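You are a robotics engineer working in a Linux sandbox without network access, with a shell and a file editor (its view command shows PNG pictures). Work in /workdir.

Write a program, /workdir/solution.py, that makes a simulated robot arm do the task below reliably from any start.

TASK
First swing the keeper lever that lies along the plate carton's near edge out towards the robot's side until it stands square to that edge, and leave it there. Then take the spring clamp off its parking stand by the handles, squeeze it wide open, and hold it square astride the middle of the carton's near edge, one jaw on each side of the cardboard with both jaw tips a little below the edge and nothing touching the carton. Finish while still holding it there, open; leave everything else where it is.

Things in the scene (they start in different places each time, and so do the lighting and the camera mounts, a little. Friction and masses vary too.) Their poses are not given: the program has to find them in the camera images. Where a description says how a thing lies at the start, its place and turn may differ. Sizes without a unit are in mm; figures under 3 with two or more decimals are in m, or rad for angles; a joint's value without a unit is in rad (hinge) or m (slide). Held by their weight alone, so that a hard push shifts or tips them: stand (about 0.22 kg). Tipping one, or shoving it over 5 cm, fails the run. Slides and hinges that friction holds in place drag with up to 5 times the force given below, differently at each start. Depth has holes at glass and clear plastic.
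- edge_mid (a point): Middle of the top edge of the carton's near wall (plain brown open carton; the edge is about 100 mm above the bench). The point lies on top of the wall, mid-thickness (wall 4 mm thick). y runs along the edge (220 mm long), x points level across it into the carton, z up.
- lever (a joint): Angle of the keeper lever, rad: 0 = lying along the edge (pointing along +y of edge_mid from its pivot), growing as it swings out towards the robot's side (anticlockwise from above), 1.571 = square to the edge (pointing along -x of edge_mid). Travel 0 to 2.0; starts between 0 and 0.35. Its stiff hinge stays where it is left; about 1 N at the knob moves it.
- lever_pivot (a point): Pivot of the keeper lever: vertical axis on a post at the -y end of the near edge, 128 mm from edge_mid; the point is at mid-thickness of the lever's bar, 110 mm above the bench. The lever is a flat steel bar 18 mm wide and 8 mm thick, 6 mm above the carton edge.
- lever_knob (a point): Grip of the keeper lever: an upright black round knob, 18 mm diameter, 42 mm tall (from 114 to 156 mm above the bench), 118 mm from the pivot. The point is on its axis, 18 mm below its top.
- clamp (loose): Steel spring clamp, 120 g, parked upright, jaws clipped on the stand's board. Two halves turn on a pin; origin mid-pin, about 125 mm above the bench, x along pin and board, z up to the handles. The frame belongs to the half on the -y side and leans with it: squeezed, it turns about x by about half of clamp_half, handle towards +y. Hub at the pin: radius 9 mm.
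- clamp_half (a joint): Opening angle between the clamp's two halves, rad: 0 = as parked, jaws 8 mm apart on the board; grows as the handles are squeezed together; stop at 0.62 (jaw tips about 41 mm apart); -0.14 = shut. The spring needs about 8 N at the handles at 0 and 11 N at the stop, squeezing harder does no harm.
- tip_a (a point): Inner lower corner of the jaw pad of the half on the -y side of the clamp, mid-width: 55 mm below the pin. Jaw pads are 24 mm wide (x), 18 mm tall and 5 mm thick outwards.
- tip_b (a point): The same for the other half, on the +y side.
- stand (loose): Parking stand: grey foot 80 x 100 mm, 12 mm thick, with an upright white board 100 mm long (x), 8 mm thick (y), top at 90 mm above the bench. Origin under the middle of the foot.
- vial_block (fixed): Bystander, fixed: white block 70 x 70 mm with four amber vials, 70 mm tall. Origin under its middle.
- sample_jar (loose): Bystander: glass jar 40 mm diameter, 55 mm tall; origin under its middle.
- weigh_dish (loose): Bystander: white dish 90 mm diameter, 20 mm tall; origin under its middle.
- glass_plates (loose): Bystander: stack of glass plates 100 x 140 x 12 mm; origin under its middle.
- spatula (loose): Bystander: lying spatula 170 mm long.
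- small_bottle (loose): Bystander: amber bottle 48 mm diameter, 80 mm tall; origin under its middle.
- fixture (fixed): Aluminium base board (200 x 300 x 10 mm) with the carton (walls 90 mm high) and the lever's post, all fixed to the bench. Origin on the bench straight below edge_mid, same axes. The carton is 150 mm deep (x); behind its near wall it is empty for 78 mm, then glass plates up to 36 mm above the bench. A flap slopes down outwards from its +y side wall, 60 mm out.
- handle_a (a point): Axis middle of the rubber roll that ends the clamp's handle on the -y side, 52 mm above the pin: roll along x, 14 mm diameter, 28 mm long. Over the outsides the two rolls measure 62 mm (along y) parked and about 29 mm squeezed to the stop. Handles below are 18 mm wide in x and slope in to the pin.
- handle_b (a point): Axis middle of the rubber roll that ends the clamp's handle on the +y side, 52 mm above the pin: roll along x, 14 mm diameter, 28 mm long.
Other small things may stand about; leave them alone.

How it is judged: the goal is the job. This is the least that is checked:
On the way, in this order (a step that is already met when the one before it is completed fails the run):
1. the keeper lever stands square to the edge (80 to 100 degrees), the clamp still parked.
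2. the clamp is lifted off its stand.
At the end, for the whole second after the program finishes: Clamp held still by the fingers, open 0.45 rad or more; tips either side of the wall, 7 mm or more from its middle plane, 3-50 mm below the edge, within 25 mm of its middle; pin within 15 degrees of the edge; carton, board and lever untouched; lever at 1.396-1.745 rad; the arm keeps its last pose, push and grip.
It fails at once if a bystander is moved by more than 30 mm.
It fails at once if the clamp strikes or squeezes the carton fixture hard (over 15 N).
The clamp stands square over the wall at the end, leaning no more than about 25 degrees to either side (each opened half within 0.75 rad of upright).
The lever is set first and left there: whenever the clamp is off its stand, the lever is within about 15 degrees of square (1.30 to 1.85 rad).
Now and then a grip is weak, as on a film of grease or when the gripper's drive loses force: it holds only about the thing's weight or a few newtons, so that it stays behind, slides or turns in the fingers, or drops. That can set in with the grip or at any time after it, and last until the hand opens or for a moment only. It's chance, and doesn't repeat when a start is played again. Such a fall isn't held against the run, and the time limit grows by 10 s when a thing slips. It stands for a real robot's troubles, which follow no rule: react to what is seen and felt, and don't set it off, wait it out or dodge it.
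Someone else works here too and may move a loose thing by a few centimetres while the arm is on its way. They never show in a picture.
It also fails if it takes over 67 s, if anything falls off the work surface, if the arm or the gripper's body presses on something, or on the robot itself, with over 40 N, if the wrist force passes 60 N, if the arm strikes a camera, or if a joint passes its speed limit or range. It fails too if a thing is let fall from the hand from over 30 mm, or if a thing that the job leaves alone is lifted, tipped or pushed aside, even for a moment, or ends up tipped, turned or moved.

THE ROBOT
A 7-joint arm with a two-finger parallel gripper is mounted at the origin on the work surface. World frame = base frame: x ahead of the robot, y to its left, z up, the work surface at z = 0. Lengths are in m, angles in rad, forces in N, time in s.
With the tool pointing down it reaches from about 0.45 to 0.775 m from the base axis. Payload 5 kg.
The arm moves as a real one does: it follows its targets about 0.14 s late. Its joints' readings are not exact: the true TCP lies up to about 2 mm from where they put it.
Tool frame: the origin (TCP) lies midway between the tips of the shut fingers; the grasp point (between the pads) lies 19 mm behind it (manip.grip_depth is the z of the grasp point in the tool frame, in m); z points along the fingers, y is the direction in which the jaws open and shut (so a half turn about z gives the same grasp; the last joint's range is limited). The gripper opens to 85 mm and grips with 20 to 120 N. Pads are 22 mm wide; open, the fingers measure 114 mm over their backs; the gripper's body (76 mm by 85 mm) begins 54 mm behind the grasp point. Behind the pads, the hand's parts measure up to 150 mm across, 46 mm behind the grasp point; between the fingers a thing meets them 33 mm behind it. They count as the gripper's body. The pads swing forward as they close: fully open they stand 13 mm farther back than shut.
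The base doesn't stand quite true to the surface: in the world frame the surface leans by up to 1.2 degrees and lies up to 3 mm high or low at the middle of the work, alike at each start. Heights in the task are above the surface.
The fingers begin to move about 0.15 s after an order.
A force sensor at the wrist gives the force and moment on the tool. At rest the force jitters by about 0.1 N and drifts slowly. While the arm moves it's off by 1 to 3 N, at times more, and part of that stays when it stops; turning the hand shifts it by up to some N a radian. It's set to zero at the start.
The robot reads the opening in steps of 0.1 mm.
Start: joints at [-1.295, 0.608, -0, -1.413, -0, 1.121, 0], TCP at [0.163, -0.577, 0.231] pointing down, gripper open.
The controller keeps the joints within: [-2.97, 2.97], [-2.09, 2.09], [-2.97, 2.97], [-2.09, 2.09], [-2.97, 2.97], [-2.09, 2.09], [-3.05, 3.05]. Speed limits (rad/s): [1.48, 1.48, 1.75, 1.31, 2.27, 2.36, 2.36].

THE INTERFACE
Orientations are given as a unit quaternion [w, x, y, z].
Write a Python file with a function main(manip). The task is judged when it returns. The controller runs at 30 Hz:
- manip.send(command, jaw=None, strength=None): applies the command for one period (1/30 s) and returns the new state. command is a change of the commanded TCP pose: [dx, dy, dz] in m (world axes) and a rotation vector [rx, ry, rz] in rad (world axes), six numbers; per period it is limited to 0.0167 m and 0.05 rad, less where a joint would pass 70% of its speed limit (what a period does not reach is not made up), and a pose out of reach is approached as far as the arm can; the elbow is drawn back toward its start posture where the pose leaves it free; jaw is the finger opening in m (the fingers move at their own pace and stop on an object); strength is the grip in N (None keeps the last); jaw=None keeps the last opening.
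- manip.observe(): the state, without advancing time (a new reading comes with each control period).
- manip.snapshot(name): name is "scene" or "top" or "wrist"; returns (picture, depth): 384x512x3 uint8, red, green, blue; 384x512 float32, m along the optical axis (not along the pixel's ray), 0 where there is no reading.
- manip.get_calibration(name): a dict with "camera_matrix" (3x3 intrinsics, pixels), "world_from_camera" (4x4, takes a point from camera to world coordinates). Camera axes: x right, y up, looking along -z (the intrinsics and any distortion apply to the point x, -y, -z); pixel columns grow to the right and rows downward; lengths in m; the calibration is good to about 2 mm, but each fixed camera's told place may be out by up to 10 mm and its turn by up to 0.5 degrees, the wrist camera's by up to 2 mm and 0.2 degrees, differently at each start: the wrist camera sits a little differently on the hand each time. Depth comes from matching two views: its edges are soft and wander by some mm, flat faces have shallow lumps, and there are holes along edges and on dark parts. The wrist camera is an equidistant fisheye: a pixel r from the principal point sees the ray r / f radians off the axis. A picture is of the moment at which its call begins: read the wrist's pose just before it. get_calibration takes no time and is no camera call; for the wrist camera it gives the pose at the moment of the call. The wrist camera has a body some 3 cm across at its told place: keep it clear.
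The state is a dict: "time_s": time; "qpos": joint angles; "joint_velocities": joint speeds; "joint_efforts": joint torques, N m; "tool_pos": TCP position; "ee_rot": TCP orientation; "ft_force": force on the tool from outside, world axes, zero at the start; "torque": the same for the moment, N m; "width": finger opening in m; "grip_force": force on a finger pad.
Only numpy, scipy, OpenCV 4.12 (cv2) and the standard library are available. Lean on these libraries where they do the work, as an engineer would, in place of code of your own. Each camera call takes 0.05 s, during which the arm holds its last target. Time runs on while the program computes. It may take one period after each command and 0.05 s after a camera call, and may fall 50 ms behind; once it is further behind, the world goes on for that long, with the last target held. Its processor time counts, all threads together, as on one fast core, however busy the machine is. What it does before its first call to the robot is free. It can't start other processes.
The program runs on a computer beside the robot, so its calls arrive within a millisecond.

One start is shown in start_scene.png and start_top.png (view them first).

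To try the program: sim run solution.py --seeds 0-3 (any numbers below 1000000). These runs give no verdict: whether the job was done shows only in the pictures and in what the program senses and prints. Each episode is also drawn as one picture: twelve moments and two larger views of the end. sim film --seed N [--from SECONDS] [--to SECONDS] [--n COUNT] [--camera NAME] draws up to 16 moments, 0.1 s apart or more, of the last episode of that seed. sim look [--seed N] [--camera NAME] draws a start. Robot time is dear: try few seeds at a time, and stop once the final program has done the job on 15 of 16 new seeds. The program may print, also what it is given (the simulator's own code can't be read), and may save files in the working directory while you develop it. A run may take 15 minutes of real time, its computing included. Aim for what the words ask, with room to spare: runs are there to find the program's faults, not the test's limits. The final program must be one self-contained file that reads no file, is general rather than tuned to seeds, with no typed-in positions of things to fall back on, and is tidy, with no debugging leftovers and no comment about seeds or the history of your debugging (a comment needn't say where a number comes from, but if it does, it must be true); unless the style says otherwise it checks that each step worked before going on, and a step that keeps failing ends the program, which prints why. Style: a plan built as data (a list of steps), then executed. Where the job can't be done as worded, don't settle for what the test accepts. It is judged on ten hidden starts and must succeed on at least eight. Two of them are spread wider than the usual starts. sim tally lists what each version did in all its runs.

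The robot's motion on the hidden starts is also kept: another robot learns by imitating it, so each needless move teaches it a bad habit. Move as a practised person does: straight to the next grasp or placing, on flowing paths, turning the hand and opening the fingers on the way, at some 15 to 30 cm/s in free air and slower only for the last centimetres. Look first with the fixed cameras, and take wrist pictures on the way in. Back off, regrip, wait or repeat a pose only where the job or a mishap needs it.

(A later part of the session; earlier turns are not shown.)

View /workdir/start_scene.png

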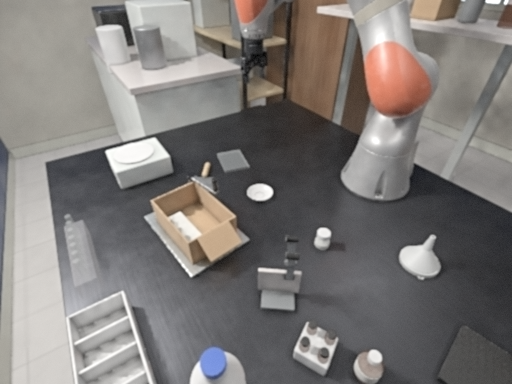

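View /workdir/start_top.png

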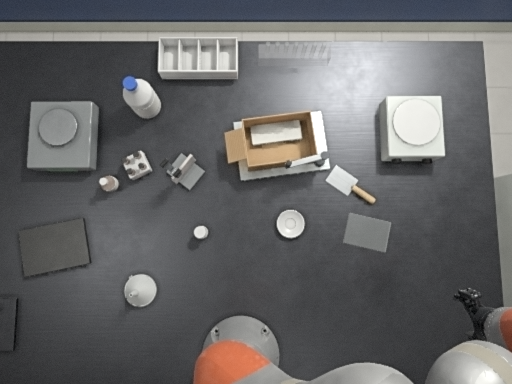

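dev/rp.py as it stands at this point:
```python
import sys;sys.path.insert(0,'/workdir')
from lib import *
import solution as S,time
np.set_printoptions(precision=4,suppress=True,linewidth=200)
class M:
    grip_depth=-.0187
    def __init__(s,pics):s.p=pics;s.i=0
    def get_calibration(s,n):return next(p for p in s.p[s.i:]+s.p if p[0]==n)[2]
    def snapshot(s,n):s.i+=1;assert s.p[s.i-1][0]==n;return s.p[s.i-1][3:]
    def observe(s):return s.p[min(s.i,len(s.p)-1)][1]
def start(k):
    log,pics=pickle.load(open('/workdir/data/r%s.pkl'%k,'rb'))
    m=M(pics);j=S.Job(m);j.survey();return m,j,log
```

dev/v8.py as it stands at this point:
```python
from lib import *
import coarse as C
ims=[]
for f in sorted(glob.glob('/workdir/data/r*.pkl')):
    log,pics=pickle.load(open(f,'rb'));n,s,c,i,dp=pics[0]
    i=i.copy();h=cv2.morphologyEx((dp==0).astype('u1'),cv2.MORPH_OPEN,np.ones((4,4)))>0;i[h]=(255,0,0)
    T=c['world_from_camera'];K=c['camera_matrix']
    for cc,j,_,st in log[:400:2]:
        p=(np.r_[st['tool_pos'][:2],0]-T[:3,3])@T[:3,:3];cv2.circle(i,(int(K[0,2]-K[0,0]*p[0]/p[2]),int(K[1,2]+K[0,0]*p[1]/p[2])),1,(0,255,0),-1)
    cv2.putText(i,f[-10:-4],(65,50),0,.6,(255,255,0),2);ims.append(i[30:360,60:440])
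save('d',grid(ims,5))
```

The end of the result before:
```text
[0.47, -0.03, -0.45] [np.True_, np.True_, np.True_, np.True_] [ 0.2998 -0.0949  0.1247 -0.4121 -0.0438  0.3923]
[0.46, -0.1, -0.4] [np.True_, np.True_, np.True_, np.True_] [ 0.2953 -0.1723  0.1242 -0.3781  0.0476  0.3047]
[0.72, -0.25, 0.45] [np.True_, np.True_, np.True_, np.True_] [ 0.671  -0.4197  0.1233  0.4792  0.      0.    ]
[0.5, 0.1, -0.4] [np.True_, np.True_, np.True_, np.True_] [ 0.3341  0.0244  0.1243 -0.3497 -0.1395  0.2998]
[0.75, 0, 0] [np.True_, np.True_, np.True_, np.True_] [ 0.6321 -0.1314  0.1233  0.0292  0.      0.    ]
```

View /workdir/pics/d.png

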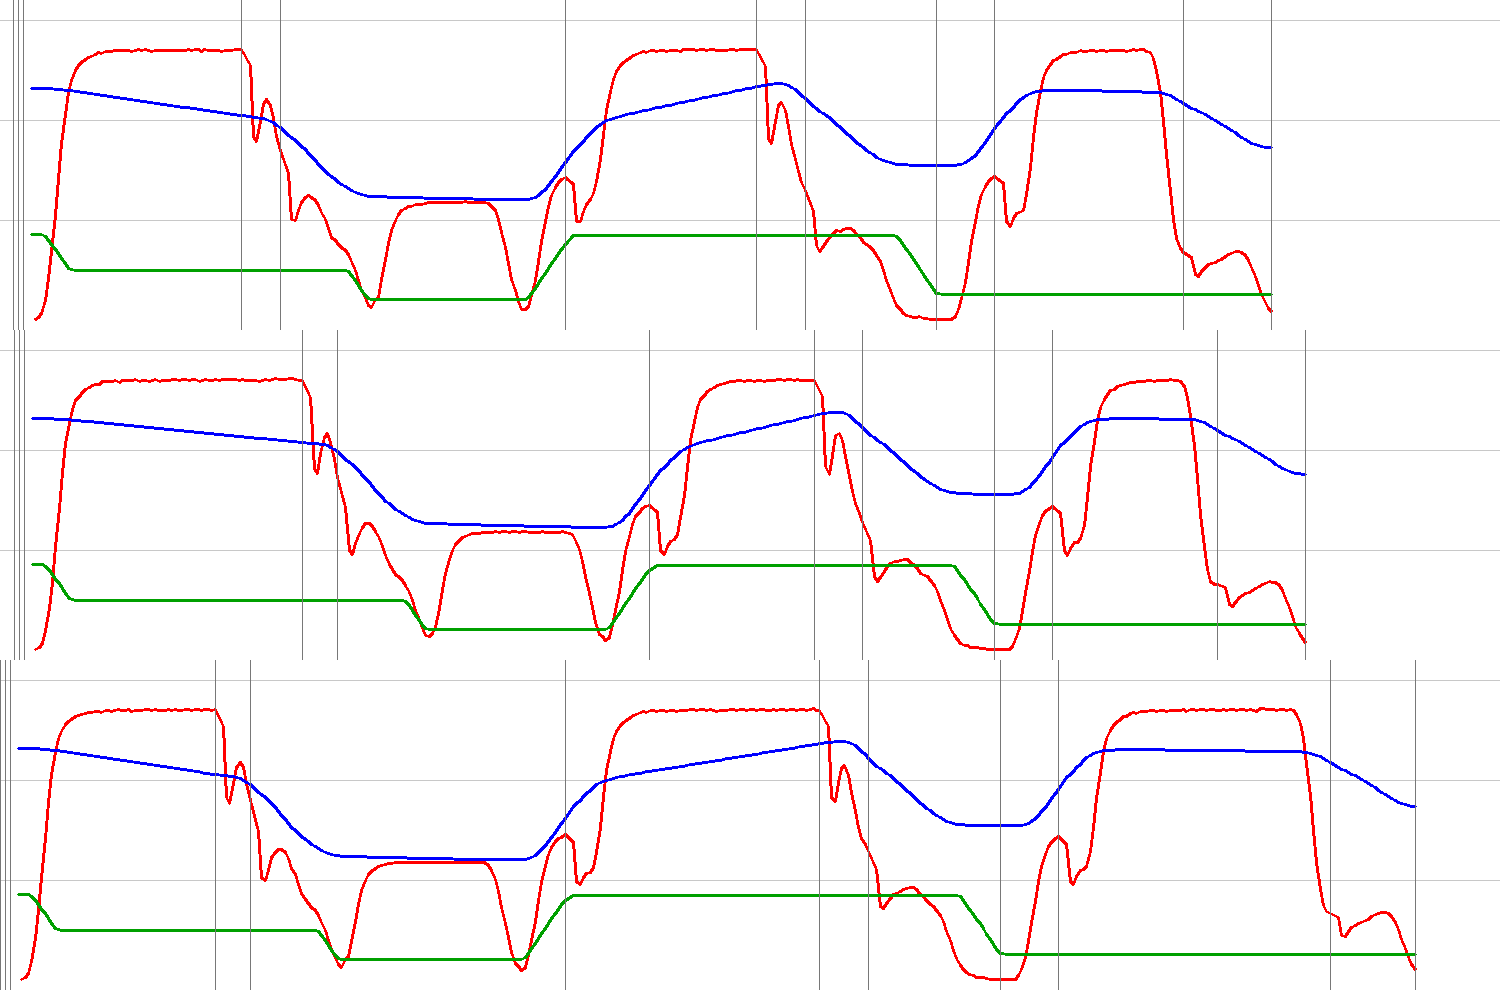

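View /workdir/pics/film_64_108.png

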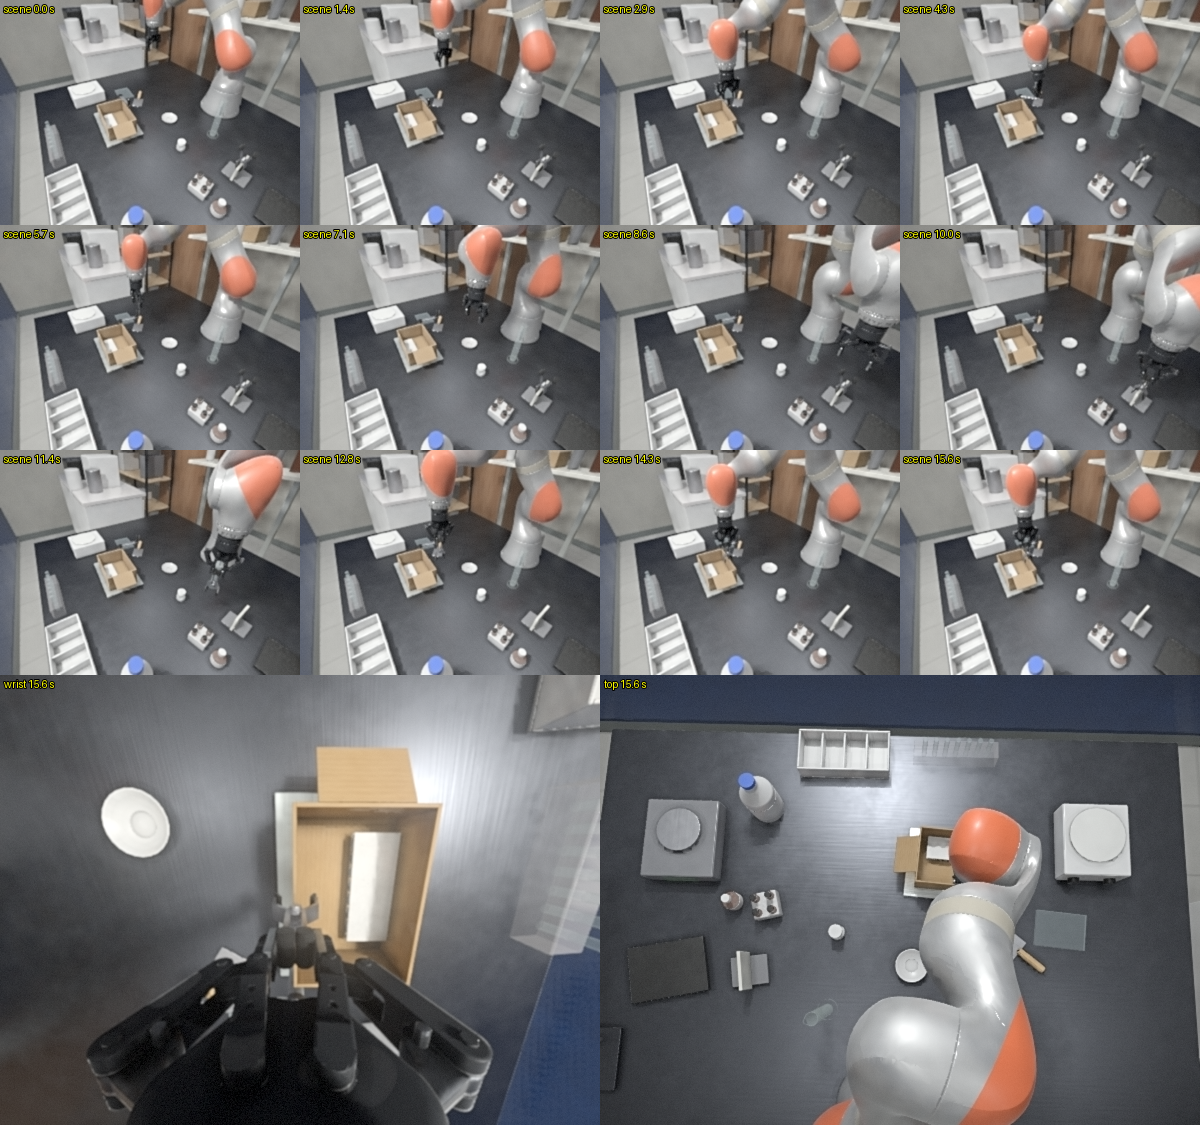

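```bash
cd /workdir; sed -n '1,/^# -* moving/p' solution.py; awk 'length>120' solution.py; wc -l solution.py
```

```bash
cd /workdir; sed -n '/def reach_clamp/,/def let_go/p' solution.py
```

```text
"""Swing the keeper lever out, then hold the opened spring clamp astride the carton's near edge.

All poses are in the bench frame: the robot's base frame, turned so that the bench is level.
A hand pose is [x, y, z, yaw, roll, pitch]; with roll = pitch = 0 the fingers point straight down.
"""
from collections import Counter, deque, namedtuple
from functools import cache
from itertools import product

import cv2
import numpy as np
from scipy import ndimage, signal
from scipy.optimize import least_squares
from scipy.spatial import cKDTree
from scipy.spatial.transform import Rotation

# Fixture, in the frame of edge_mid.
EDGE_HEIGHT = 0.100
WALL_HALF = 0.002
WALLS = ((0, 0.0), (0, 0.146), (1, 0.108), (1, -0.108))  # middle planes: (axis, place)
PIVOT = np.array([0.0, -0.128])
LEVER_LENGTH = 0.118
KNOB_RADIUS = 0.009
KNOB_TOP = 0.156
BAR_TOP = 0.114

# Clamp, in a frame at the pin midway between its halves.
PIN_HEIGHT = 0.125
ROLL = np.array([0.024, 0.052])
ROLL_RADIUS = 0.007
TIP = np.array([0.004, -0.055])
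OPEN_STOP, SHUT = 0.62, -0.14
# Parts of the +y half as parked: from (y, z), to (y, z), half thickness, half width in x.
CLAMP_PARTS = np.array([
    [0.0240, 0.0520, 0.0240, 0.0521, 0.0070, 0.014],     # roll
    [0.0050, 0.0020, 0.0240, 0.0520, 0.0020, 0.009],     # handle
    [0.0000, 0.0000, 0.0000, 0.0001, 0.0090, 0.012],     # hub
    [0.0040, 0.0000, 0.0150, -0.0220, 0.0020, 0.009],    # upper jaw
    [0.0150, -0.0220, 0.0090, -0.0440, 0.0020, 0.009],   # lower jaw
    [0.0065, -0.0395, 0.0065, -0.0525, 0.0025, 0.012]])  # pad

FLAT = Rotation.from_euler("y", -np.pi / 2)
ON_HANDLE = Rotation.from_euler("x", np.pi / 2 - 0.23)
# How the clamp may be left after a slip: attitude, opening, band of heights in which it shows.
POSTURES = [
    (Rotation.identity(), 0.0, 0.104, 0.200),            # clipped on a board
    (Rotation.from_euler("y", 0.7), 0.0, 0.104, 0.200),  # the same, askew
    (FLAT, SHUT, 0.015, 0.045),
    (ON_HANDLE, SHUT, 0.016, 0.085)]

# Arm and hand.
SHOULDER_HEIGHT, UPPER_ARM, FOREARM, WRIST_TO_TCP = 0.36, 0.42, 0.40, 0.30
PAD_HALF_WIDTH, PAD_LENGTH = 0.011, 0.037
PAD_TRAVEL = 0.007         # how far the pads advance while they squeeze the clamp open
FULL_JAW = 0.085
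LIGHT_GRIP, FIRM_GRIP = 22.0, 45.0
PINCH_JAW = 0.042          # finger opening on the way to the clamp's hub
SQUEEZED = (0.020, 0.032)  # finger openings at which the clamp is held wide open
HELD = (0.006, 0.080)      # and at which it is in the hand at all

# Motion.
PERIOD = 1 / 30
FAST, MEDIUM, SLOW = 0.27, 0.15, 0.07
TURN_RATE = 1.1
INNER_REACH = 0.40     # legs bend round the base at this distance
DOWN = Rotation.from_euler("x", np.pi)
UP = np.array([0.0, 0.0, 1.0])
CARRY_HEIGHT = 0.227   # of the TCP: the hanging clamp clears the stand and the carton
SEARCH_HEIGHT = 0.30   # and the wrist camera overlooks where it may have fallen
TIP_DEPTH = 0.018      # how far below the edge the jaw tips end up


class StepFailed(Exception):
    """A step did not work; the message says why."""


# ---------------------------------------------------------------- geometry

def turn(angle):
    c, s = np.cos(angle), np.sin(angle)
    return np.array([[c, -s], [s, c]])


def nearest(angle, to, period=np.pi):
    """The angle, give or take whole periods, that lies nearest to `to`."""
    return to + (angle - to + period / 2) % period - period / 2


class Frame(namedtuple("Frame", "pos rot")):
    """A rigid placement: position and scipy Rotation."""

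    def __matmul__(self, other):
        return Frame(self.pos + self.rot.apply(other.pos), self.rot * other.rot)

    def inv(self):
        return Frame(-self.rot.inv().apply(self.pos), self.rot.inv())

    def local(self, points):
        return (points - self.pos) @ self.rot.as_matrix()

    def place(self, points):
        return points @ self.rot.as_matrix().T + self.pos


def upright(x, y, z, yaw):
    return Frame(np.array([x, y, z]), Rotation.from_euler("z", yaw))


def hand_frame(pose):
    return Frame(np.array(pose[:3]), Rotation.from_euler("ZXY", pose[3:]) * DOWN)


def hand_pose(frame, near_yaw):
    yaw, roll, pitch = (frame.rot * DOWN.inv()).as_euler("ZXY")
    return np.r_[frame.pos, nearest(yaw, near_yaw, 2 * np.pi), roll, pitch]


def raised(pose, height):
    return pose + np.r_[0, 0, height, 0, 0, 0]


def backed(pose, distance):
    """The pose drawn back along the fingers."""
    return np.r_[hand_frame(pose).place(-distance * UP), pose[3:]]


def plan_distance(places, other):
    return np.linalg.norm(places[..., :2] - other[:2], axis=-1)


def bearing(place):
    return np.arctan2(place[1], place[0])


def reachable(pose):
    """Whether the arm, elbow up, can take a hand pose with some joint travel to spare."""
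    hand = hand_frame(pose)
    wrist = hand.place(-WRIST_TO_TCP * UP) - SHOULDER_HEIGHT * UP
    bend = (wrist @ wrist - UPPER_ARM ** 2 - FOREARM ** 2) / (2 * UPPER_ARM * FOREARM)
    if not np.cos(2.05) < bend < np.cos(0.4):
        return False
    elbow = np.arccos(bend)
    shoulder = (np.arctan2(np.hypot(*wrist[:2]), wrist[2])
                - np.arctan2(FOREARM * np.sin(elbow), UPPER_ARM + FOREARM * bend))
    forearm = Rotation.from_euler("ZY", [bearing(wrist), shoulder + elbow])
    twist, flex, spin = (forearm.inv() * hand.rot * Rotation.from_euler("z", np.pi)).as_euler("ZYZ")
    spin = nearest(spin, bearing(wrist) - pose[3], 2 * np.pi)
    return abs(twist) < 2.0 and 0.3 < flex < 2.05 and abs(spin) < 3.0


def fingertip_clearance(roll, pitch, jaw):
    """The least TCP height at which the tilted fingers stay off the bench."""
    return 0.004 + PAD_HALF_WIDTH * abs(np.sin(pitch)) + (0.005 + jaw / 2) * abs(np.sin(roll))


def hand_is_clear(pose, obstacles, jaw=FULL_JAW):
    boxes = np.array([  # in the tool frame: centre, half size
        [0.000, 0, -0.023, 0.013, 0.016 + jaw / 2, 0.023],  # fingers
        [0.000, 0, -0.053, 0.016, 0.041 + jaw / 3, 0.007],  # knuckles
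        [0.000, 0, -0.085, 0.021, 0.054 + jaw / 4, 0.025],  # links
        [0.000, 0, -0.120, 0.041, 0.046, 0.050],            # body
        [0.075, 0, -0.141, 0.025, 0.025, 0.025],            # camera
        [0.000, 0, -0.270, 0.080, 0.080, 0.100]])           # wrist
    local = hand_frame(pose).local(obstacles)
    return not any((np.abs(local - box[:3]) < box[3:]).all(1).sum() > 3 for box in boxes)


def knob_place(angle):
    return PIVOT + LEVER_LENGTH * np.array([-np.sin(angle), np.cos(angle)])


def lever_solid(angle):
    """Points on the lever's bar and knob, in the fixture's frame."""
    bar = np.linspace(np.r_[PIVOT, BAR_TOP], np.r_[knob_place(angle), BAR_TOP], 30)
    knob = np.linspace(bar[-1], np.r_[knob_place(angle), KNOB_TOP], 10)
    ring = KNOB_RADIUS * Rotation.from_euler("z", np.arange(8) * np.pi / 4).apply([1, 0, 0])
    return (np.vstack([bar, knob])[:, None] + ring).reshape(-1, 3)


def on_both_halves(point, opening):
    """A (y, z) point of the parked clamp, on its two halves at the given opening."""
    y, z = turn(opening / 2) @ point
    return np.array([[0, y, z], [0, -y, z]])


def clamp_opening(width):
    """The clamp's opening angle when its rolls measure `width` over the outsides."""
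    half = np.arcsin(np.clip((width / 2 - ROLL_RADIUS) / np.hypot(*ROLL), -1, 1))
    return 2 * (np.arctan2(*ROLL) - half)


def clamp_distance(points, opening):
    """Signed distance from points in the clamp's frame to its surface."""
    profile = np.c_[np.abs(points[:, 1]), points[:, 2]]
    start, span = CLAMP_PARTS[:, :2], CLAMP_PARTS[:, 2:4] - CLAMP_PARTS[:, :2]
    offset = (profile @ turn(opening / 2))[:, None] - start
    along = np.clip((offset * span).sum(2) / (span ** 2).sum(1), 0, 1)
    offset -= along[..., None] * span
    across = np.hypot(offset[..., 0], offset[..., 1]) - CLAMP_PARTS[:, 4]
    beyond = np.abs(points[:, :1]) - CLAMP_PARTS[:, 5]
    outside = np.hypot(np.maximum(across, 0), np.maximum(beyond, 0))
    return (outside + np.minimum(np.maximum(across, beyond), 0)).min(1)


# ---------------------------------------------------------------- seeing

View = namedtuple("View", "points colours eye")


def thin(points, count):
    return points[::max(1, len(points) // count)]


def between(values, low, high):
    return (values > low) & (values < high)


def robust_fit(residuals, start, scale, units):
    """Least squares that shrugs off outliers; `units` are like-sized changes of the unknowns."""
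    fit = least_squares(lambda change: residuals(start + change * units), np.zeros(len(start)),
                        loss="cauchy", f_scale=scale, x_scale=3.0, max_nfev=12, ftol=5e-3)
    return start + fit.x * units, fit.fun


class Camera:
    def __init__(self, manip, name):
        self.manip, self.name = manip, name
        matrix = manip.get_calibration(name)["camera_matrix"]
        row, column = np.mgrid[:384, :512]
        self.quarter = (row % 2 == 0) & (column % 2 == 0)
        x, y = (column - matrix[0, 2]) / matrix[0, 0], (row - matrix[1, 2]) / matrix[1, 1]
        if name == "wrist":
            off_axis = np.hypot(x, y) + 1e-9
            x, y = x * np.tan(off_axis) / off_axis, y * np.tan(off_axis) / off_axis
        self.rays = np.stack([x, -y, -np.ones_like(x)], -1).reshape(-1, 3).astype(np.float32)

    def view(self, sharp=False, quick=False):
        """Points in the world frame; `sharp` drops those smeared across edges, `quick` keeps a quarter."""
        pose = self.manip.get_calibration(self.name)["world_from_camera"]
        picture, depth = self.manip.snapshot(self.name)
        valid = (depth > 0) & (self.quarter | (not quick))
        if sharp:
            kernel = np.ones((3, 3), np.uint8)
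            step = cv2.dilate(depth, kernel) - cv2.erode(np.where(depth > 0, depth, np.float32(9)), kernel)
            valid &= step < 0.05 * depth
        index = np.flatnonzero(valid)
        points = (self.rays[index] * depth.reshape(-1, 1)[index]) @ pose[:3, :3].T + pose[:3, 3]
        return View(points, picture.reshape(-1, 3)[index], pose[:3, 3])


def fit_bench(points):
    """The bench's frame in the world, from the points that lie near z = 0."""
    points = thin(points, 12000)
    points = points[(np.abs(points[:, 2]) < 0.04) & (np.hypot(points[:, 0], points[:, 1]) < 0.9)]
    if len(points) < 500:
        raise StepFailed("the bench is not in view")
    design = np.c_[points[:, :2], np.ones(len(points))]
    inliers = np.ones(len(points), bool)
    for tolerance in (0.015, 0.008, 0.004, 0.004, 0.004):
        plane = np.linalg.lstsq(design[inliers], points[inliers, 2], rcond=None)[0]
        inliers = np.abs(design @ plane - points[:, 2]) < tolerance
    return Frame(plane[2] * UP, Rotation.from_rotvec([plane[1], -plane[0], 0]))


def levelled(view, bench):
    return View(bench.local(view.points), view.colours, bench.local(view.eye))


def cardboard(view):
    """Plan positions of the brown points at the height of the carton's walls."""
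    index = np.flatnonzero(between(view.points[:, 2], 0.042, 0.082))
    red, blue = view.colours[index, 0].astype(float), view.colours[index, 2]
    return view.points[index[red - blue > 0.15 * red], :2]


def find_carton(view):
    """Search for the carton's four walls; gives edge_mid as [x, y, yaw]."""
    points = cardboard(view)
    points = points[np.hypot(*points.T) > 0.3]
    if len(points) < 100:
        raise StepFailed("no carton in view")
    middle = np.median(points, 0)
    bin_size, reach = 0.002, 0.2
    depth, length = WALLS[1][1], 2 * WALLS[2][1]

    def wall_pair(values, gap):
        counts = np.histogram(values, round(2 * reach / bin_size), (-reach, reach))[0]
        counts = ndimage.gaussian_filter1d(counts.astype(float), 1.5)
        shift = round(gap / bin_size)
        pairs = np.sqrt(counts[:-shift] * counts[shift:])
        return pairs.max(), (pairs.argmax() + 0.5) * bin_size - reach

    def score(yaw):
        local = (points - middle) @ turn(yaw)
        return wall_pair(local[:, 0], depth)[0] + wall_pair(local[:, 1], length)[0]

    yaw = max(bearing(middle) + np.radians(np.arange(-80, 80, 2)), key=score)
    local = (points - middle) @ turn(yaw)
    near = wall_pair(local[:, 0], depth)[1]
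    long_walls = np.abs(np.abs(local[:, 0] - near - depth / 2) - depth / 2) < 0.006
    centre = np.percentile(local[long_walls, 1], (1, 99)).mean()
    return np.r_[middle + turn(yaw) @ (near, centre), yaw]


def fit_carton(view, guess):
    """Refine edge_mid on the wall faces that the camera sees; None if they don't fix it."""
    points = cardboard(view)
    local = (points - guess[:2]) @ turn(guess[2])
    points = thin(points[between(local[:, 0], -0.03, 0.176) & (np.abs(local[:, 1]) < 0.126)], 900)
    if len(points) < 150:
        return None
    eye = (view.eye[:2] - guess[:2]) @ turn(guess[2])
    axes = np.array([axis for axis, _ in WALLS])
    faces = np.array([place + WALL_HALF * np.sign(eye[axis] - place) for axis, place in WALLS])

    def gaps(edge):
        return np.abs(((points - edge[:2]) @ turn(edge[2]))[:, axes] - faces)

    edge = guess
    for scale in (0.006, 0.0015):
        edge = robust_fit(lambda e: gaps(e).min(1), edge, scale, [0.001, 0.001, 0.01])[0]
    on_wall = gaps(edge) < 0.003
    if on_wall.any(1).mean() < 0.5 or min(on_wall[:, :2].sum(), on_wall[:, 2:].sum()) < 25:
        return None
    return edge


def find_lever(view, edge):
    """The lever's angle from the bar and knob, which stand higher than the carton; or None."""
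    points = view.points[between(view.points[:, 2], BAR_TOP - 0.007, KNOB_TOP + 0.008)]
    spoke = (points[:, :2] - edge[:2]) @ turn(edge[2]) - PIVOT
    angles, radii = np.arctan2(-spoke[:, 0], spoke[:, 1]), np.hypot(*spoke.T)
    on_lever = between(radii, 0.06, LEVER_LENGTH + 0.015) & between(angles, -0.25, 2.2)
    on_knob = on_lever & (points[:, 2] > KNOB_TOP - 0.005)
    for chosen, least in ((on_knob, 25), (on_lever, 12)):
        if chosen.sum() >= least:
            return float(np.median(angles[chosen]))
    return None


def fit_clamp(points, guess, opening, freedoms, scale=0.002):
    """Fit the clamp's surface to points, moving it by the chosen ones of its six freedoms.

    Gives its frame and the share of the points that lie on it.
    """
    local = guess.local(points)

    spread = np.eye(6)[freedoms]

    def gaps(values):
        change = values @ spread
        return clamp_distance((local - change[:3]) @ cv2.Rodrigues(change[3:])[0], opening)

    values, left = robust_fit(gaps, np.zeros(len(freedoms)), scale, ([0.001] * 3 + [0.03] * 3) @ spread.T)
    change = values @ spread
    return guess @ Frame(change[:3], Rotation.from_rotvec(change[3:])), np.mean(np.abs(left) < 1.5 * scale)


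def find_parked_clamp(view, near=None, scale=0.002):
    """The parked clamp's frame, from the two rolls that end at a known height; or None."""
    top = PIN_HEIGHT + ROLL[1] + ROLL_RADIUS
    points = view.points[between(view.points[:, 2], 0.03, top + 0.1)]
    if near is None:
        points = points[between(np.hypot(points[:, 0], points[:, 1]), 0.3, 0.9)]
    else:
        points = points[plan_distance(points, near) < 0.13]
    rolls = thin(points[between(points[:, 2], top - 0.018, top + 0.008), :2], 300)
    taller = thin(points[points[:, 2] > top + 0.014, :2], 500)
    if near is None and len(taller) and len(rolls):
        rolls = rolls[cKDTree(taller).query(rolls)[0] > 0.06]
    best_share, best = 0.45, None
    while len(rolls) >= 12:
        seed = rolls[cKDTree(rolls).query_ball_point(rolls, 0.03, return_length=True).argmax()]
        member = plan_distance(rolls, seed) < 0.075
        group, rolls = rolls[member], rolls[~member]
        if len(group) < 12:
            continue
        across = np.linalg.eigh(np.cov(group.T))[1][:, 1]
        yaw = np.arctan2(-across[0], across[1])
        low, high = np.percentile(group @ turn(yaw), (4, 96), axis=0)
        if not 0.04 < high[1] - low[1] < 0.085:
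            continue
        centre = turn(yaw) @ (low + high) / 2
        body = points[(plan_distance(points, centre) < 0.045)
                      & between(points[:, 2], PIN_HEIGHT, top + 0.008)]
        clamp, share = fit_clamp(thin(body, 200), upright(*centre, PIN_HEIGHT, yaw), 0, [0, 1, 2, 5], scale)
        if share > best_share:
            best_share, best = share, clamp
    return best


@cache
def clamp_solid(opening):
    """A grid of points that fills the clamp."""
    grid = np.mgrid[-7:8, -19:20, -29:32].reshape(3, -1).T * 0.002
    return grid[clamp_distance(grid, opening) < 0.0003]


def refit_clamp(view, guess, opening):
    """Fit a clamp that stands or lies about where it is expected; gives its frame and a score, 0 to 1."""
    points = view.points[np.linalg.norm(view.points - guess.pos, axis=1) < 0.08]
    clamp = guess
    for scale in (0.004, 0.002):
        around = clamp_distance(clamp.local(points), opening) < 0.01
        around &= points[:, 2] > max(0.008, clamp.pos[2] - 0.025)
        if around.sum() < 40:
            return guess, 0.0
        clamp, share = fit_clamp(thin(points[around], 150), clamp, opening, list(range(6)), scale)
    # All of its upper surface must have been seen, too.
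    solid = clamp.place(clamp_solid(opening))
    solid = solid[np.argsort(-solid[:, 2])]
    upper = solid[np.unique(np.round(solid[:, :2] / 0.004), axis=0, return_index=True)[1]]
    return clamp, share * np.mean(cKDTree(points).query(upper)[0] < 0.005)


def footprint_matches(points, solid, centre, count):
    """Where the plan of `solid` best stands out in `points`, as (likeness, x, y, yaw)."""
    cell = 0.003

    def plan(places, cells):
        index = np.round(places / cell).astype(int) + cells
        grid = np.zeros((2 * cells + 1,) * 2, np.uint8)
        grid[tuple(index[between(index, -1, len(grid)).all(1)].T)] = 1
        return grid

    cells = 85
    occupied = cv2.morphologyEx(plan(points[:, :2] - centre, cells), cv2.MORPH_CLOSE, np.ones((2, 2)))
    yaws = np.radians(np.arange(0, 360, 10))
    reach = 28
    kernels = []
    for yaw in yaws:
        inside = plan(solid[:, :2] @ turn(yaw).T, reach)
        margin = cv2.dilate(inside, np.ones((7, 7))) - cv2.dilate(inside, np.ones((3, 3)))
        kernels.append((inside / inside.sum() - margin / margin.sum())[::-1, ::-1])
    responses = signal.fftconvolve(np.float32([occupied]), np.float32(kernels), axes=(1, 2))
    responses = responses[:, reach:-reach, reach:-reach]
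    matches = []
    while len(matches) < count and responses.max() > 0.35:
        heading, row, column = np.unravel_index(responses.argmax(), responses.shape)
        matches.append((responses.max(), *(centre + cell * (np.array([row, column]) - cells)), yaws[heading]))
        alike = np.cos(yaws - yaws[heading]) > 0
        responses[alike, max(row - 12, 0):row + 13, max(column - 12, 0):column + 13] = 0
    return matches


def find_lost_clamp(view, near):
    """Look for the clamp clipped on a board or fallen down; gives its frame and opening, or None."""
    candidates = []
    for attitude, opening, low, high in POSTURES:
        points = view.points[between(view.points[:, 2], low, high)]
        solid = attitude.apply(clamp_solid(opening))
        solid = solid[solid[:, 2] > -0.025]
        for likeness, x, y, yaw in footprint_matches(points, solid, near[:2], 4):
            plan = cKDTree(solid[:, :2] @ turn(yaw).T + (x, y))
            under = np.isfinite(plan.query(points[:, :2], distance_upper_bound=0.004)[0])
            height = np.percentile(points[under, 2], 97) - solid[:, 2].max()
            candidates.append((likeness, upright(x, y, height, yaw) @ Frame(np.zeros(3), attitude), opening))
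    best, best_score = None, 0.58
    for _, guess, opening in sorted(candidates, key=lambda candidate: -candidate[0]):
        clamp, score = refit_clamp(view, guess, opening)
        if score > best_score:
            best, best_score = (clamp, opening), score
        if best_score > 0.78:
            break
    return best


def find_held_clamp(points, expected, opening):
    """The clamp's frame in the hand, from points in the tool frame; None if it isn't there."""
    points = thin(points[np.linalg.norm(points - expected.pos, axis=1) < 0.07], 160)
    if len(points) < 40:
        return None
    clamp, share = fit_clamp(points, expected, opening, [0, 1, 2, 3, 4])
    if np.median(np.abs(clamp_distance(clamp.local(points), opening))) < 0.0008 and share > 0.8:
        return clamp
    # It may have slid along the pads or turned about its rolls.
    rolls = Frame(on_both_halves(ROLL, opening).mean(0), Rotation.identity())
    guesses = [clamp] + [
        Frame(np.r_[across, 0, down], Rotation.identity()) @ expected @ rolls
        @ Frame(np.zeros(3), Rotation.from_euler("y", swing)) @ rolls.inv()
        for across, down, swing in product((-0.005, 0, 0.005), np.arange(-2, 5) * 0.004, np.arange(-4, 5) * 0.2)]

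    def misfit(guess):
        return np.minimum(np.abs(clamp_distance(guess.local(points), opening)), 0.004).mean()

    fits = [fit_clamp(points, guess, opening, [0, 1, 2, 3, 4]) for guess in sorted(guesses, key=misfit)[:3]]
    clamp, share = min(fits, key=lambda fit: misfit(fit[0]))
    return clamp if share > 0.6 else None


# ---------------------------------------------------------------- moving
1106 solution.py
```

```text
    def reach_clamp(self):
        arm = self.arm
        arm.move(backed(self.handle_pose(), 0.085), FAST, short=0.02)
        self.see_clamp(self.wrist_view())
        for _ in range(3):
            aim = self.handle_pose()
            arm.move(backed(aim, 0.058), MEDIUM)
            arm.move(backed(aim, 0.04), MEDIUM * 0.7)
            if not self.see_clamp(self.wrist_view()):
                raise StepFailed("the clamp is not under the hand")
            if np.linalg.norm((self.handle_pose() - aim)[:3]) < 0.012:
                break
        else:
            raise StepFailed("the clamp does not stay in one place")
        arm.move(backed(self.handle_pose(), 0.02), MEDIUM * 0.7)
        arm.move(self.handle_pose(), SLOW)
        arm.arrive(0.008)

    def squeeze(self):
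        arm = self.arm
        arm.jaw, arm.strength = 0.0, LIGHT_GRIP
        self.held = self.expected_hold(arm.lead)
        if self.astray:
            # The pads swing forward as they close: the hand gives way, so as not to press the clamp down.
            arm.move(raised(arm.lead, PAD_TRAVEL), PAD_TRAVEL / 0.3)
        arm.until(lambda: arm.state["width"] < SQUEEZED[0] or (self.squeezed() and arm.gripping()), 1.2)
        if not self.squeezed():
            raise StepFailed(f"the fingers stopped {1000 * arm.state['width']:.0f} mm apart")
        self.see_held(self.wrist_view())
        if not self.well_seated():
            raise StepFailed("the handles sit badly between the pads")

    def lift(self):
        self.arm.strength = FIRM_GRIP
        self.arm.rise_to(self.floor + CARRY_HEIGHT + (0.04 if self.astray else 0))
        self.expect_no_slip(self.wrist_view())

    def carry(self):
        arm = self.arm
        above = raised(self.astride_pose(), 0.058)
        arm.rise_to(above[2] - 0.01)
        arm.move(above, FAST)
        arm.move(raised(self.astride_pose(), 0.03), SLOW)
        view = self.wrist_view()
        self.see_carton(view)
        self.expect_no_slip(view)

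    def lower(self):
        self.arm.move(self.astride_pose(), SLOW)
        self.arm.arrive(0.001)

    def confirm(self):
        view = self.wrist_view()
        self.see_carton(view)
        self.expect_no_slip(view)
        clamp = upright(*self.edge[:2], self.floor + EDGE_HEIGHT, self.edge[2]).inv() @ self.arm.hand() @ self.held
        across, along, height = clamp.place(on_both_halves(TIP, OPEN_STOP)).T
        square = abs(clamp.rot.apply([1, 0, 0])[1]) > np.cos(0.12) and clamp.rot.apply(UP)[2] > np.cos(0.2)
        if not (square and across.min() < -0.014 and across.max() > 0.014 and np.abs(along).max() < 0.01
                and between(-height, 0.01, 0.03).all()):
            raise StepFailed("the clamp is not square astride the edge")
        print(f"The clamp is astride the edge: tips {-1000 * across.min():.0f} and {1000 * across.max():.0f} mm "
              f"either side of the wall, {-1000 * height.mean():.0f} mm below the edge, "
              f"{1000 * abs(along.mean()):.0f} mm from its middle; lever at {np.degrees(self.lever):.0f} degrees.")

    # -------- steps after a mishap; each gives the name of the step to go on with

    def check_grip(self):
        arm = self.arm
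        arm.pause(0.3)
        arm.until(lambda: arm.state["width"] < HELD[0] or (self.squeezed() and arm.gripping()), 0.8)
        if arm.state["width"] < HELD[0]:
            return "let go"
        clamp = arm.hand() @ self.held
        at_stand = plan_distance(clamp.pos, self.parked.pos) < 0.1
        if self.squeezed():
            try:
                moved = self.see_held(self.wrist_view())
            except StepFailed:
                pass
            else:
                firm = moved < 0.003 and self.well_seated() and not at_stand
                return "carry" if firm else "park"
        # A clamp that has shut on the board or the wall, or still lies on the bench, can't fall.
        tip_height = clamp.place(on_both_halves(TIP, 0).mean(0))[2] - self.floor
        clipped = tip_height < 0.087 and clamp.rot.apply(UP)[2] > 0.9
        return "let go" if clipped or tip_height < 0.03 else "lay down"

    def park(self):
        """Clip the clamp back on its stand, to take it afresh."""
        arm = self.arm
        pose = raised(self.holding_pose(self.parked), -0.01)
        tips = self.parked.local((arm.hand() @ self.held).place(on_both_halves(TIP, OPEN_STOP)))
        if plan_distance(pose, arm.lead) > 0.01 or abs(tips[:, 1].mean()) > 0.007:
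            arm.rise_to(pose[2] + 0.07)
            arm.move(raised(pose, 0.07), MEDIUM)
            self.see_held(self.wrist_view())
            pose = raised(self.holding_pose(self.parked), -0.01)
            arm.move(raised(pose, 0.045), SLOW)
        arm.move(pose, SLOW)
        arm.arrive(0.003)
        return "let go"

    def lay_down(self):
        """Lay a clamp that can't be parked on a free patch of bench, tips first."""
        tip = self.held.place(on_both_halves(TIP, 0).mean(0))
        pitch = np.arctan2(tip[0], tip[2] - self.manip.grip_depth) - 1.0
        for spot, heading in self.free_patches():
            pose = np.r_[spot + 0.05 * turn(heading)[:, 0], self.floor + 0.014, heading, 0, pitch]
            pose[:3] -= hand_frame(pose).rot.apply(tip)
            if self.set_down(pose, FULL_JAW):
                return "let go"
        raise StepFailed("there is no free place to lay the clamp down")

    def let_go(self):
```

```bash
cd /workdir; python3 - <<'E'
s=open('solution.py').read()
s=s.replace("    local = guess.local(points)\n\n    spread","    local = guess.local(points)\n    spread")
s=s.replace("on the way to the clamp's hub","on the way to pinching a lying clamp")
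s=s.replace("""DOWN = Rotation.from_euler("x", np.pi)
UP = np.array([0.0, 0.0, 1.0])
CARRY""","CARRY").replace("# Fixture, in the frame","""DOWN = Rotation.from_euler("x", np.pi)
UP = np.array([0.0, 0.0, 1.0])

# Fixture, in the frame""")
s=s.replace("""SEARCH_HEIGHT = 0.30   # and the wrist camera overlooks where it may have fallen""","SEARCH_HEIGHT = 0.30   # of the TCP: the wrist camera overlooks the place where the clamp fell")
open('solution.py','w').write(s)
E
cd dev; cat > t7.py <<'E'
from rp import *
import os
R=[]
for f in sorted(glob.glob('/workdir/data/r*.pkl')):
    m,j,log=start(os.path.basename(f)[1:-4]);e0=j.edge.copy();p0=j.parked.pos;m.i=0;top=j.fixed_view('top');m.i=3
    L=(top.points[:,:2]-e0[:2])@S.turn(e0[2]);k=(abs(L[:,0]-.073)<.08)&(abs(L[:,1])<.11)&S.between(top.points[:,2],.05,.082)
    c=top.colours[k].astype(float);r=(c[:,0]-c[:,2])/c[:,0]
    ok=[j.see_carton(j.wrist_view()) for _ in range(2)]
    R.append([np.percentile(r,30),len(S.cardboard(top)),*abs(j.edge-e0),sum(ok)])
R=np.array(R);print(len(R),R.min(0),R.max(0))
E
OMP_NUM_THREADS=1 python3 t7.py; cd ..; sim run solution.py --seeds 200-207 | grep -v "printed\|drawn"
```

```text
37 [  0.2348 810.       0.0001   0.001    0.0004   2.    ] [   0.3848 1064.        0.0196    0.0161    0.0379    2.    ]
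seed 200: ran (14.04 s, 0.07 s of it while the program computed)
  peaks (forces smoothed over 0.04 s; joint_speed as a share of its limit): {'wrist_N': 7.44, 'joint_speed': 0.52}
    The clamp is astride the edge: tips 20 and 21 mm either side of the wall, 17 mm below the edge, 0 mm from its middle; lever at 90 degrees.
seed 201: ran (14.01 s, 0.17 s of it while the program computed)
  peaks (forces smoothed over 0.04 s; joint_speed as a share of its limit): {'wrist_N': 4.26, 'joint_speed': 0.63}
    The clamp is astride the edge: tips 21 and 20 mm either side of the wall, 17 mm below the edge, 1 mm from its middle; lever at 90 degrees.
seed 202: ran (14.75 s, 0.15 s of it while the program computed)
  peaks (forces smoothed over 0.04 s; joint_speed as a share of its limit): {'wrist_N': 6.88, 'joint_speed': 0.48}
    The clamp is astride the edge: tips 20 and 21 mm either side of the wall, 17 mm below the edge, 1 mm from its middle; lever at 90 degrees.
seed 203: ran (14.02 s, 0.12 s of it while the program computed)
  peaks (forces smoothed over 0.04 s; joint_speed as a share of its limit): {'wrist_N': 4.7, 'joint_speed': 0.47}
    The clamp is astride the edge: tips 20 and 21 mm either side of the wall, 17 mm below the edge, 0 mm from its middle; lever at 91 degrees.
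seed 204: ran (14.2 s)
  peaks (forces smoothed over 0.04 s; joint_speed as a share of its limit): {'wrist_N': 5.77, 'joint_speed': 0.61}
    The clamp is astride the edge: tips 21 and 20 mm either side of the wall, 17 mm below the edge, 0 mm from its middle; lever at 90 degrees.
seed 205: ran (14.43 s)
  peaks (forces smoothed over 0.04 s; joint_speed as a share of its limit): {'wrist_N': 8.54, 'joint_speed': 0.48}
    The clamp is astride the edge: tips 20 and 21 mm either side of the wall, 17 mm below the edge, 0 mm from its middle; lever at 90 degrees.
seed 206: ran (15.27 s)
  peaks (forces smoothed over 0.04 s; joint_speed as a share of its limit): {'wrist_N': 3.49, 'joint_speed': 0.47}
    The clamp is astride the edge: tips 20 and 21 mm either side of the wall, 17 mm below the edge, 1 mm from its middle; lever at 90 degrees.
seed 207: ran (14.67 s)
  peaks (forces smoothed over 0.04 s; joint_speed as a share of its limit): {'wrist_N': 4.66, 'joint_speed': 0.47}
    The clamp is astride the edge: tips 21 and 20 mm either side of the wall, 17 mm below the edge, 1 mm from its middle; lever at 90 degrees.
8 run
```

```bash
cd /workdir; sim run solution.py --seeds 208-215 | grep -v "printed\|drawn"; sim tally | tail -22 | cut -c1-260; python3 - <<'E'
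import cv2,glob,numpy as np
ims=[cv2.imread(glob.glob('/workdir/pics/film_*_%d.png'%s)[0]) for s in range(200,216)]
ims=[np.hstack([i[780:1020,200:400],cv2.resize(i[450:675,900:1200],(320,240))]) for i in ims]
cv2.imwrite('/workdir/pics/d.png',np.vstack([np.hstack(ims[i:i+4]) for i in range(0,16,4)]))
E
```

View /workdir/pics/d.png

```text
seed 208: ran (13.73 s, 0.07 s of it while the program computed)
  peaks (forces smoothed over 0.04 s; joint_speed as a share of its limit): {'wrist_N': 7.93, 'joint_speed': 0.51}
    The clamp is astride the edge: tips 21 and 21 mm either side of the wall, 17 mm below the edge, 0 mm from its middle; lever at 91 degrees.
seed 209: ran (14.49 s, 0.06 s of it while the program computed)
  peaks (forces smoothed over 0.04 s; joint_speed as a share of its limit): {'wrist_N': 5.31, 'joint_speed': 0.5}
    The clamp is astride the edge: tips 21 and 20 mm either side of the wall, 17 mm below the edge, 0 mm from its middle; lever at 90 degrees.
seed 210: ran (13.93 s)
  peaks (forces smoothed over 0.04 s; joint_speed as a share of its limit): {'wrist_N': 6.98, 'joint_speed': 0.48}
    The clamp is astride the edge: tips 21 and 20 mm either side of the wall, 17 mm below the edge, 0 mm from its middle; lever at 91 degrees.
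seed 211: ran (15.15 s, 0.05 s of it while the program computed)
  peaks (forces smoothed over 0.04 s; joint_speed as a share of its limit): {'wrist_N': 3.24, 'joint_speed': 0.5}
    The clamp is astride the edge: tips 21 and 20 mm either side of the wall, 17 mm below the edge, 0 mm from its middle; lever at 90 degrees.
seed 212: ran (13.97 s)
  peaks (forces smoothed over 0.04 s; joint_speed as a share of its limit): {'wrist_N': 5.36, 'joint_speed': 0.5}
    The clamp is astride the edge: tips 21 and 20 mm either side of the wall, 17 mm below the edge, 1 mm from its middle; lever at 90 degrees.
seed 213: ran (14.07 s)
  peaks (forces smoothed over 0.04 s; joint_speed as a share of its limit): {'wrist_N': 5.29, 'joint_speed': 0.47}
    The clamp is astride the edge: tips 20 and 21 mm either side of the wall, 17 mm below the edge, 0 mm from its middle; lever at 91 degrees.
seed 214: ran (14.1 s)
  peaks (forces smoothed over 0.04 s; joint_speed as a share of its limit): {'wrist_N': 6.03, 'joint_speed': 0.48}
    The clamp is astride the edge: tips 21 and 20 mm either side of the wall, 17 mm below the edge, 0 mm from its middle; lever at 91 degrees.
seed 215: ran (14.53 s)
  peaks (forces smoothed over 0.04 s; joint_speed as a share of its limit): {'wrist_N': 7.6, 'joint_speed': 0.5}
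    The clamp is astride the edge: tips 21 and 20 mm either side of the wall, 17 mm below the edge, 1 mm from its middle; lever at 91 degrees.
8 run
versions 1-11: 41 runs
version 12, dev/rec.py: 1 runs, on seeds 18; peak wrist force 4 N, highest fall 0 mm, largest shift of a thing to be left alone 0 mm
version 13, dev/rec.py: 1 runs, on seeds 19; peak wrist force 5 N, highest fall 0 mm, largest shift of a thing to be left alone 0 mm
version 14, dev/rec.py: 1 runs, on seeds 20; peak wrist force 3 N, highest fall 0 mm, largest shift of a thing to be left alone 0 mm
version 15, dev/rec.py: 1 runs, on seeds 21; peak wrist force 23 N, highest fall 64 mm, largest shift of a thing to be left alone 0 mm
version 16, dev/rec.py: 1 runs, on seeds 22; peak wrist force 6 N, highest fall 0 mm, largest shift of a thing to be left alone 0 mm
version 17, dev/rec.py: 1 runs, on seeds 21; peak wrist force 35 N, highest fall 73 mm, largest shift of a thing to be left alone 0 mm
version 18, dev/rec.py: 1 runs, on seeds 22; peak wrist force 6 N, highest fall 0 mm, largest shift of a thing to be left alone 0 mm
version 19, dev/rec.py: 1 runs, on seeds 21; peak wrist force 63 N, highest fall 8 mm, largest shift of a thing to be left alone 0 mm
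version 20, dev/rec.py: 2 runs, on seeds 23-24; peak wrist force 22 N, highest fall 103 mm, largest shift of a thing to be left alone 0 mm
version 21, dev/rec.py: 1 runs, on seeds 21; peak wrist force 33 N, highest fall 8 mm, largest shift of a thing to be left alone 0 mm
version 22, dev/rec.py: 12 runs, on seeds 100-111; peak wrist force 8 N, highest fall 0 mm, largest shift of a thing to be left alone 0 mm
version 23, solution.py as it stands: 16 runs, on seeds 200-215; peak wrist force 8 N, highest fall 0 mm, largest shift of a thing to be left alone 0 mm
```

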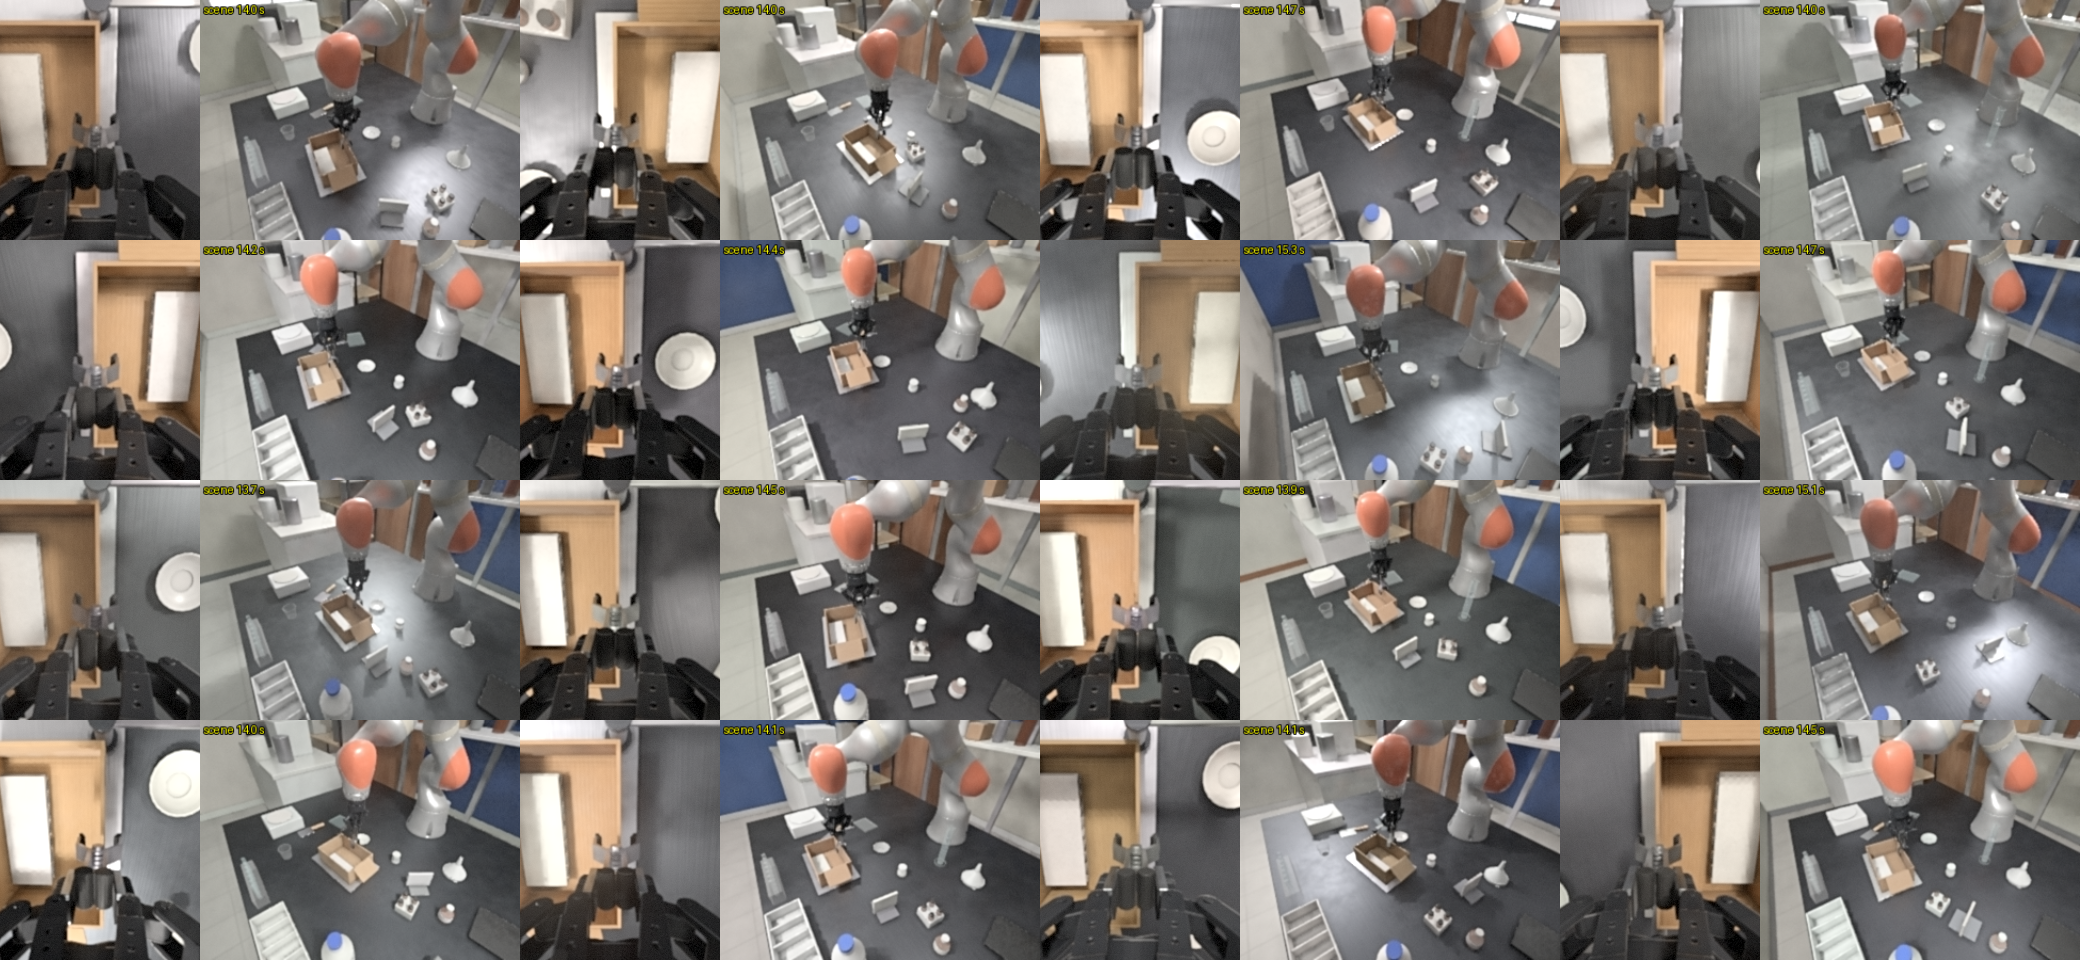

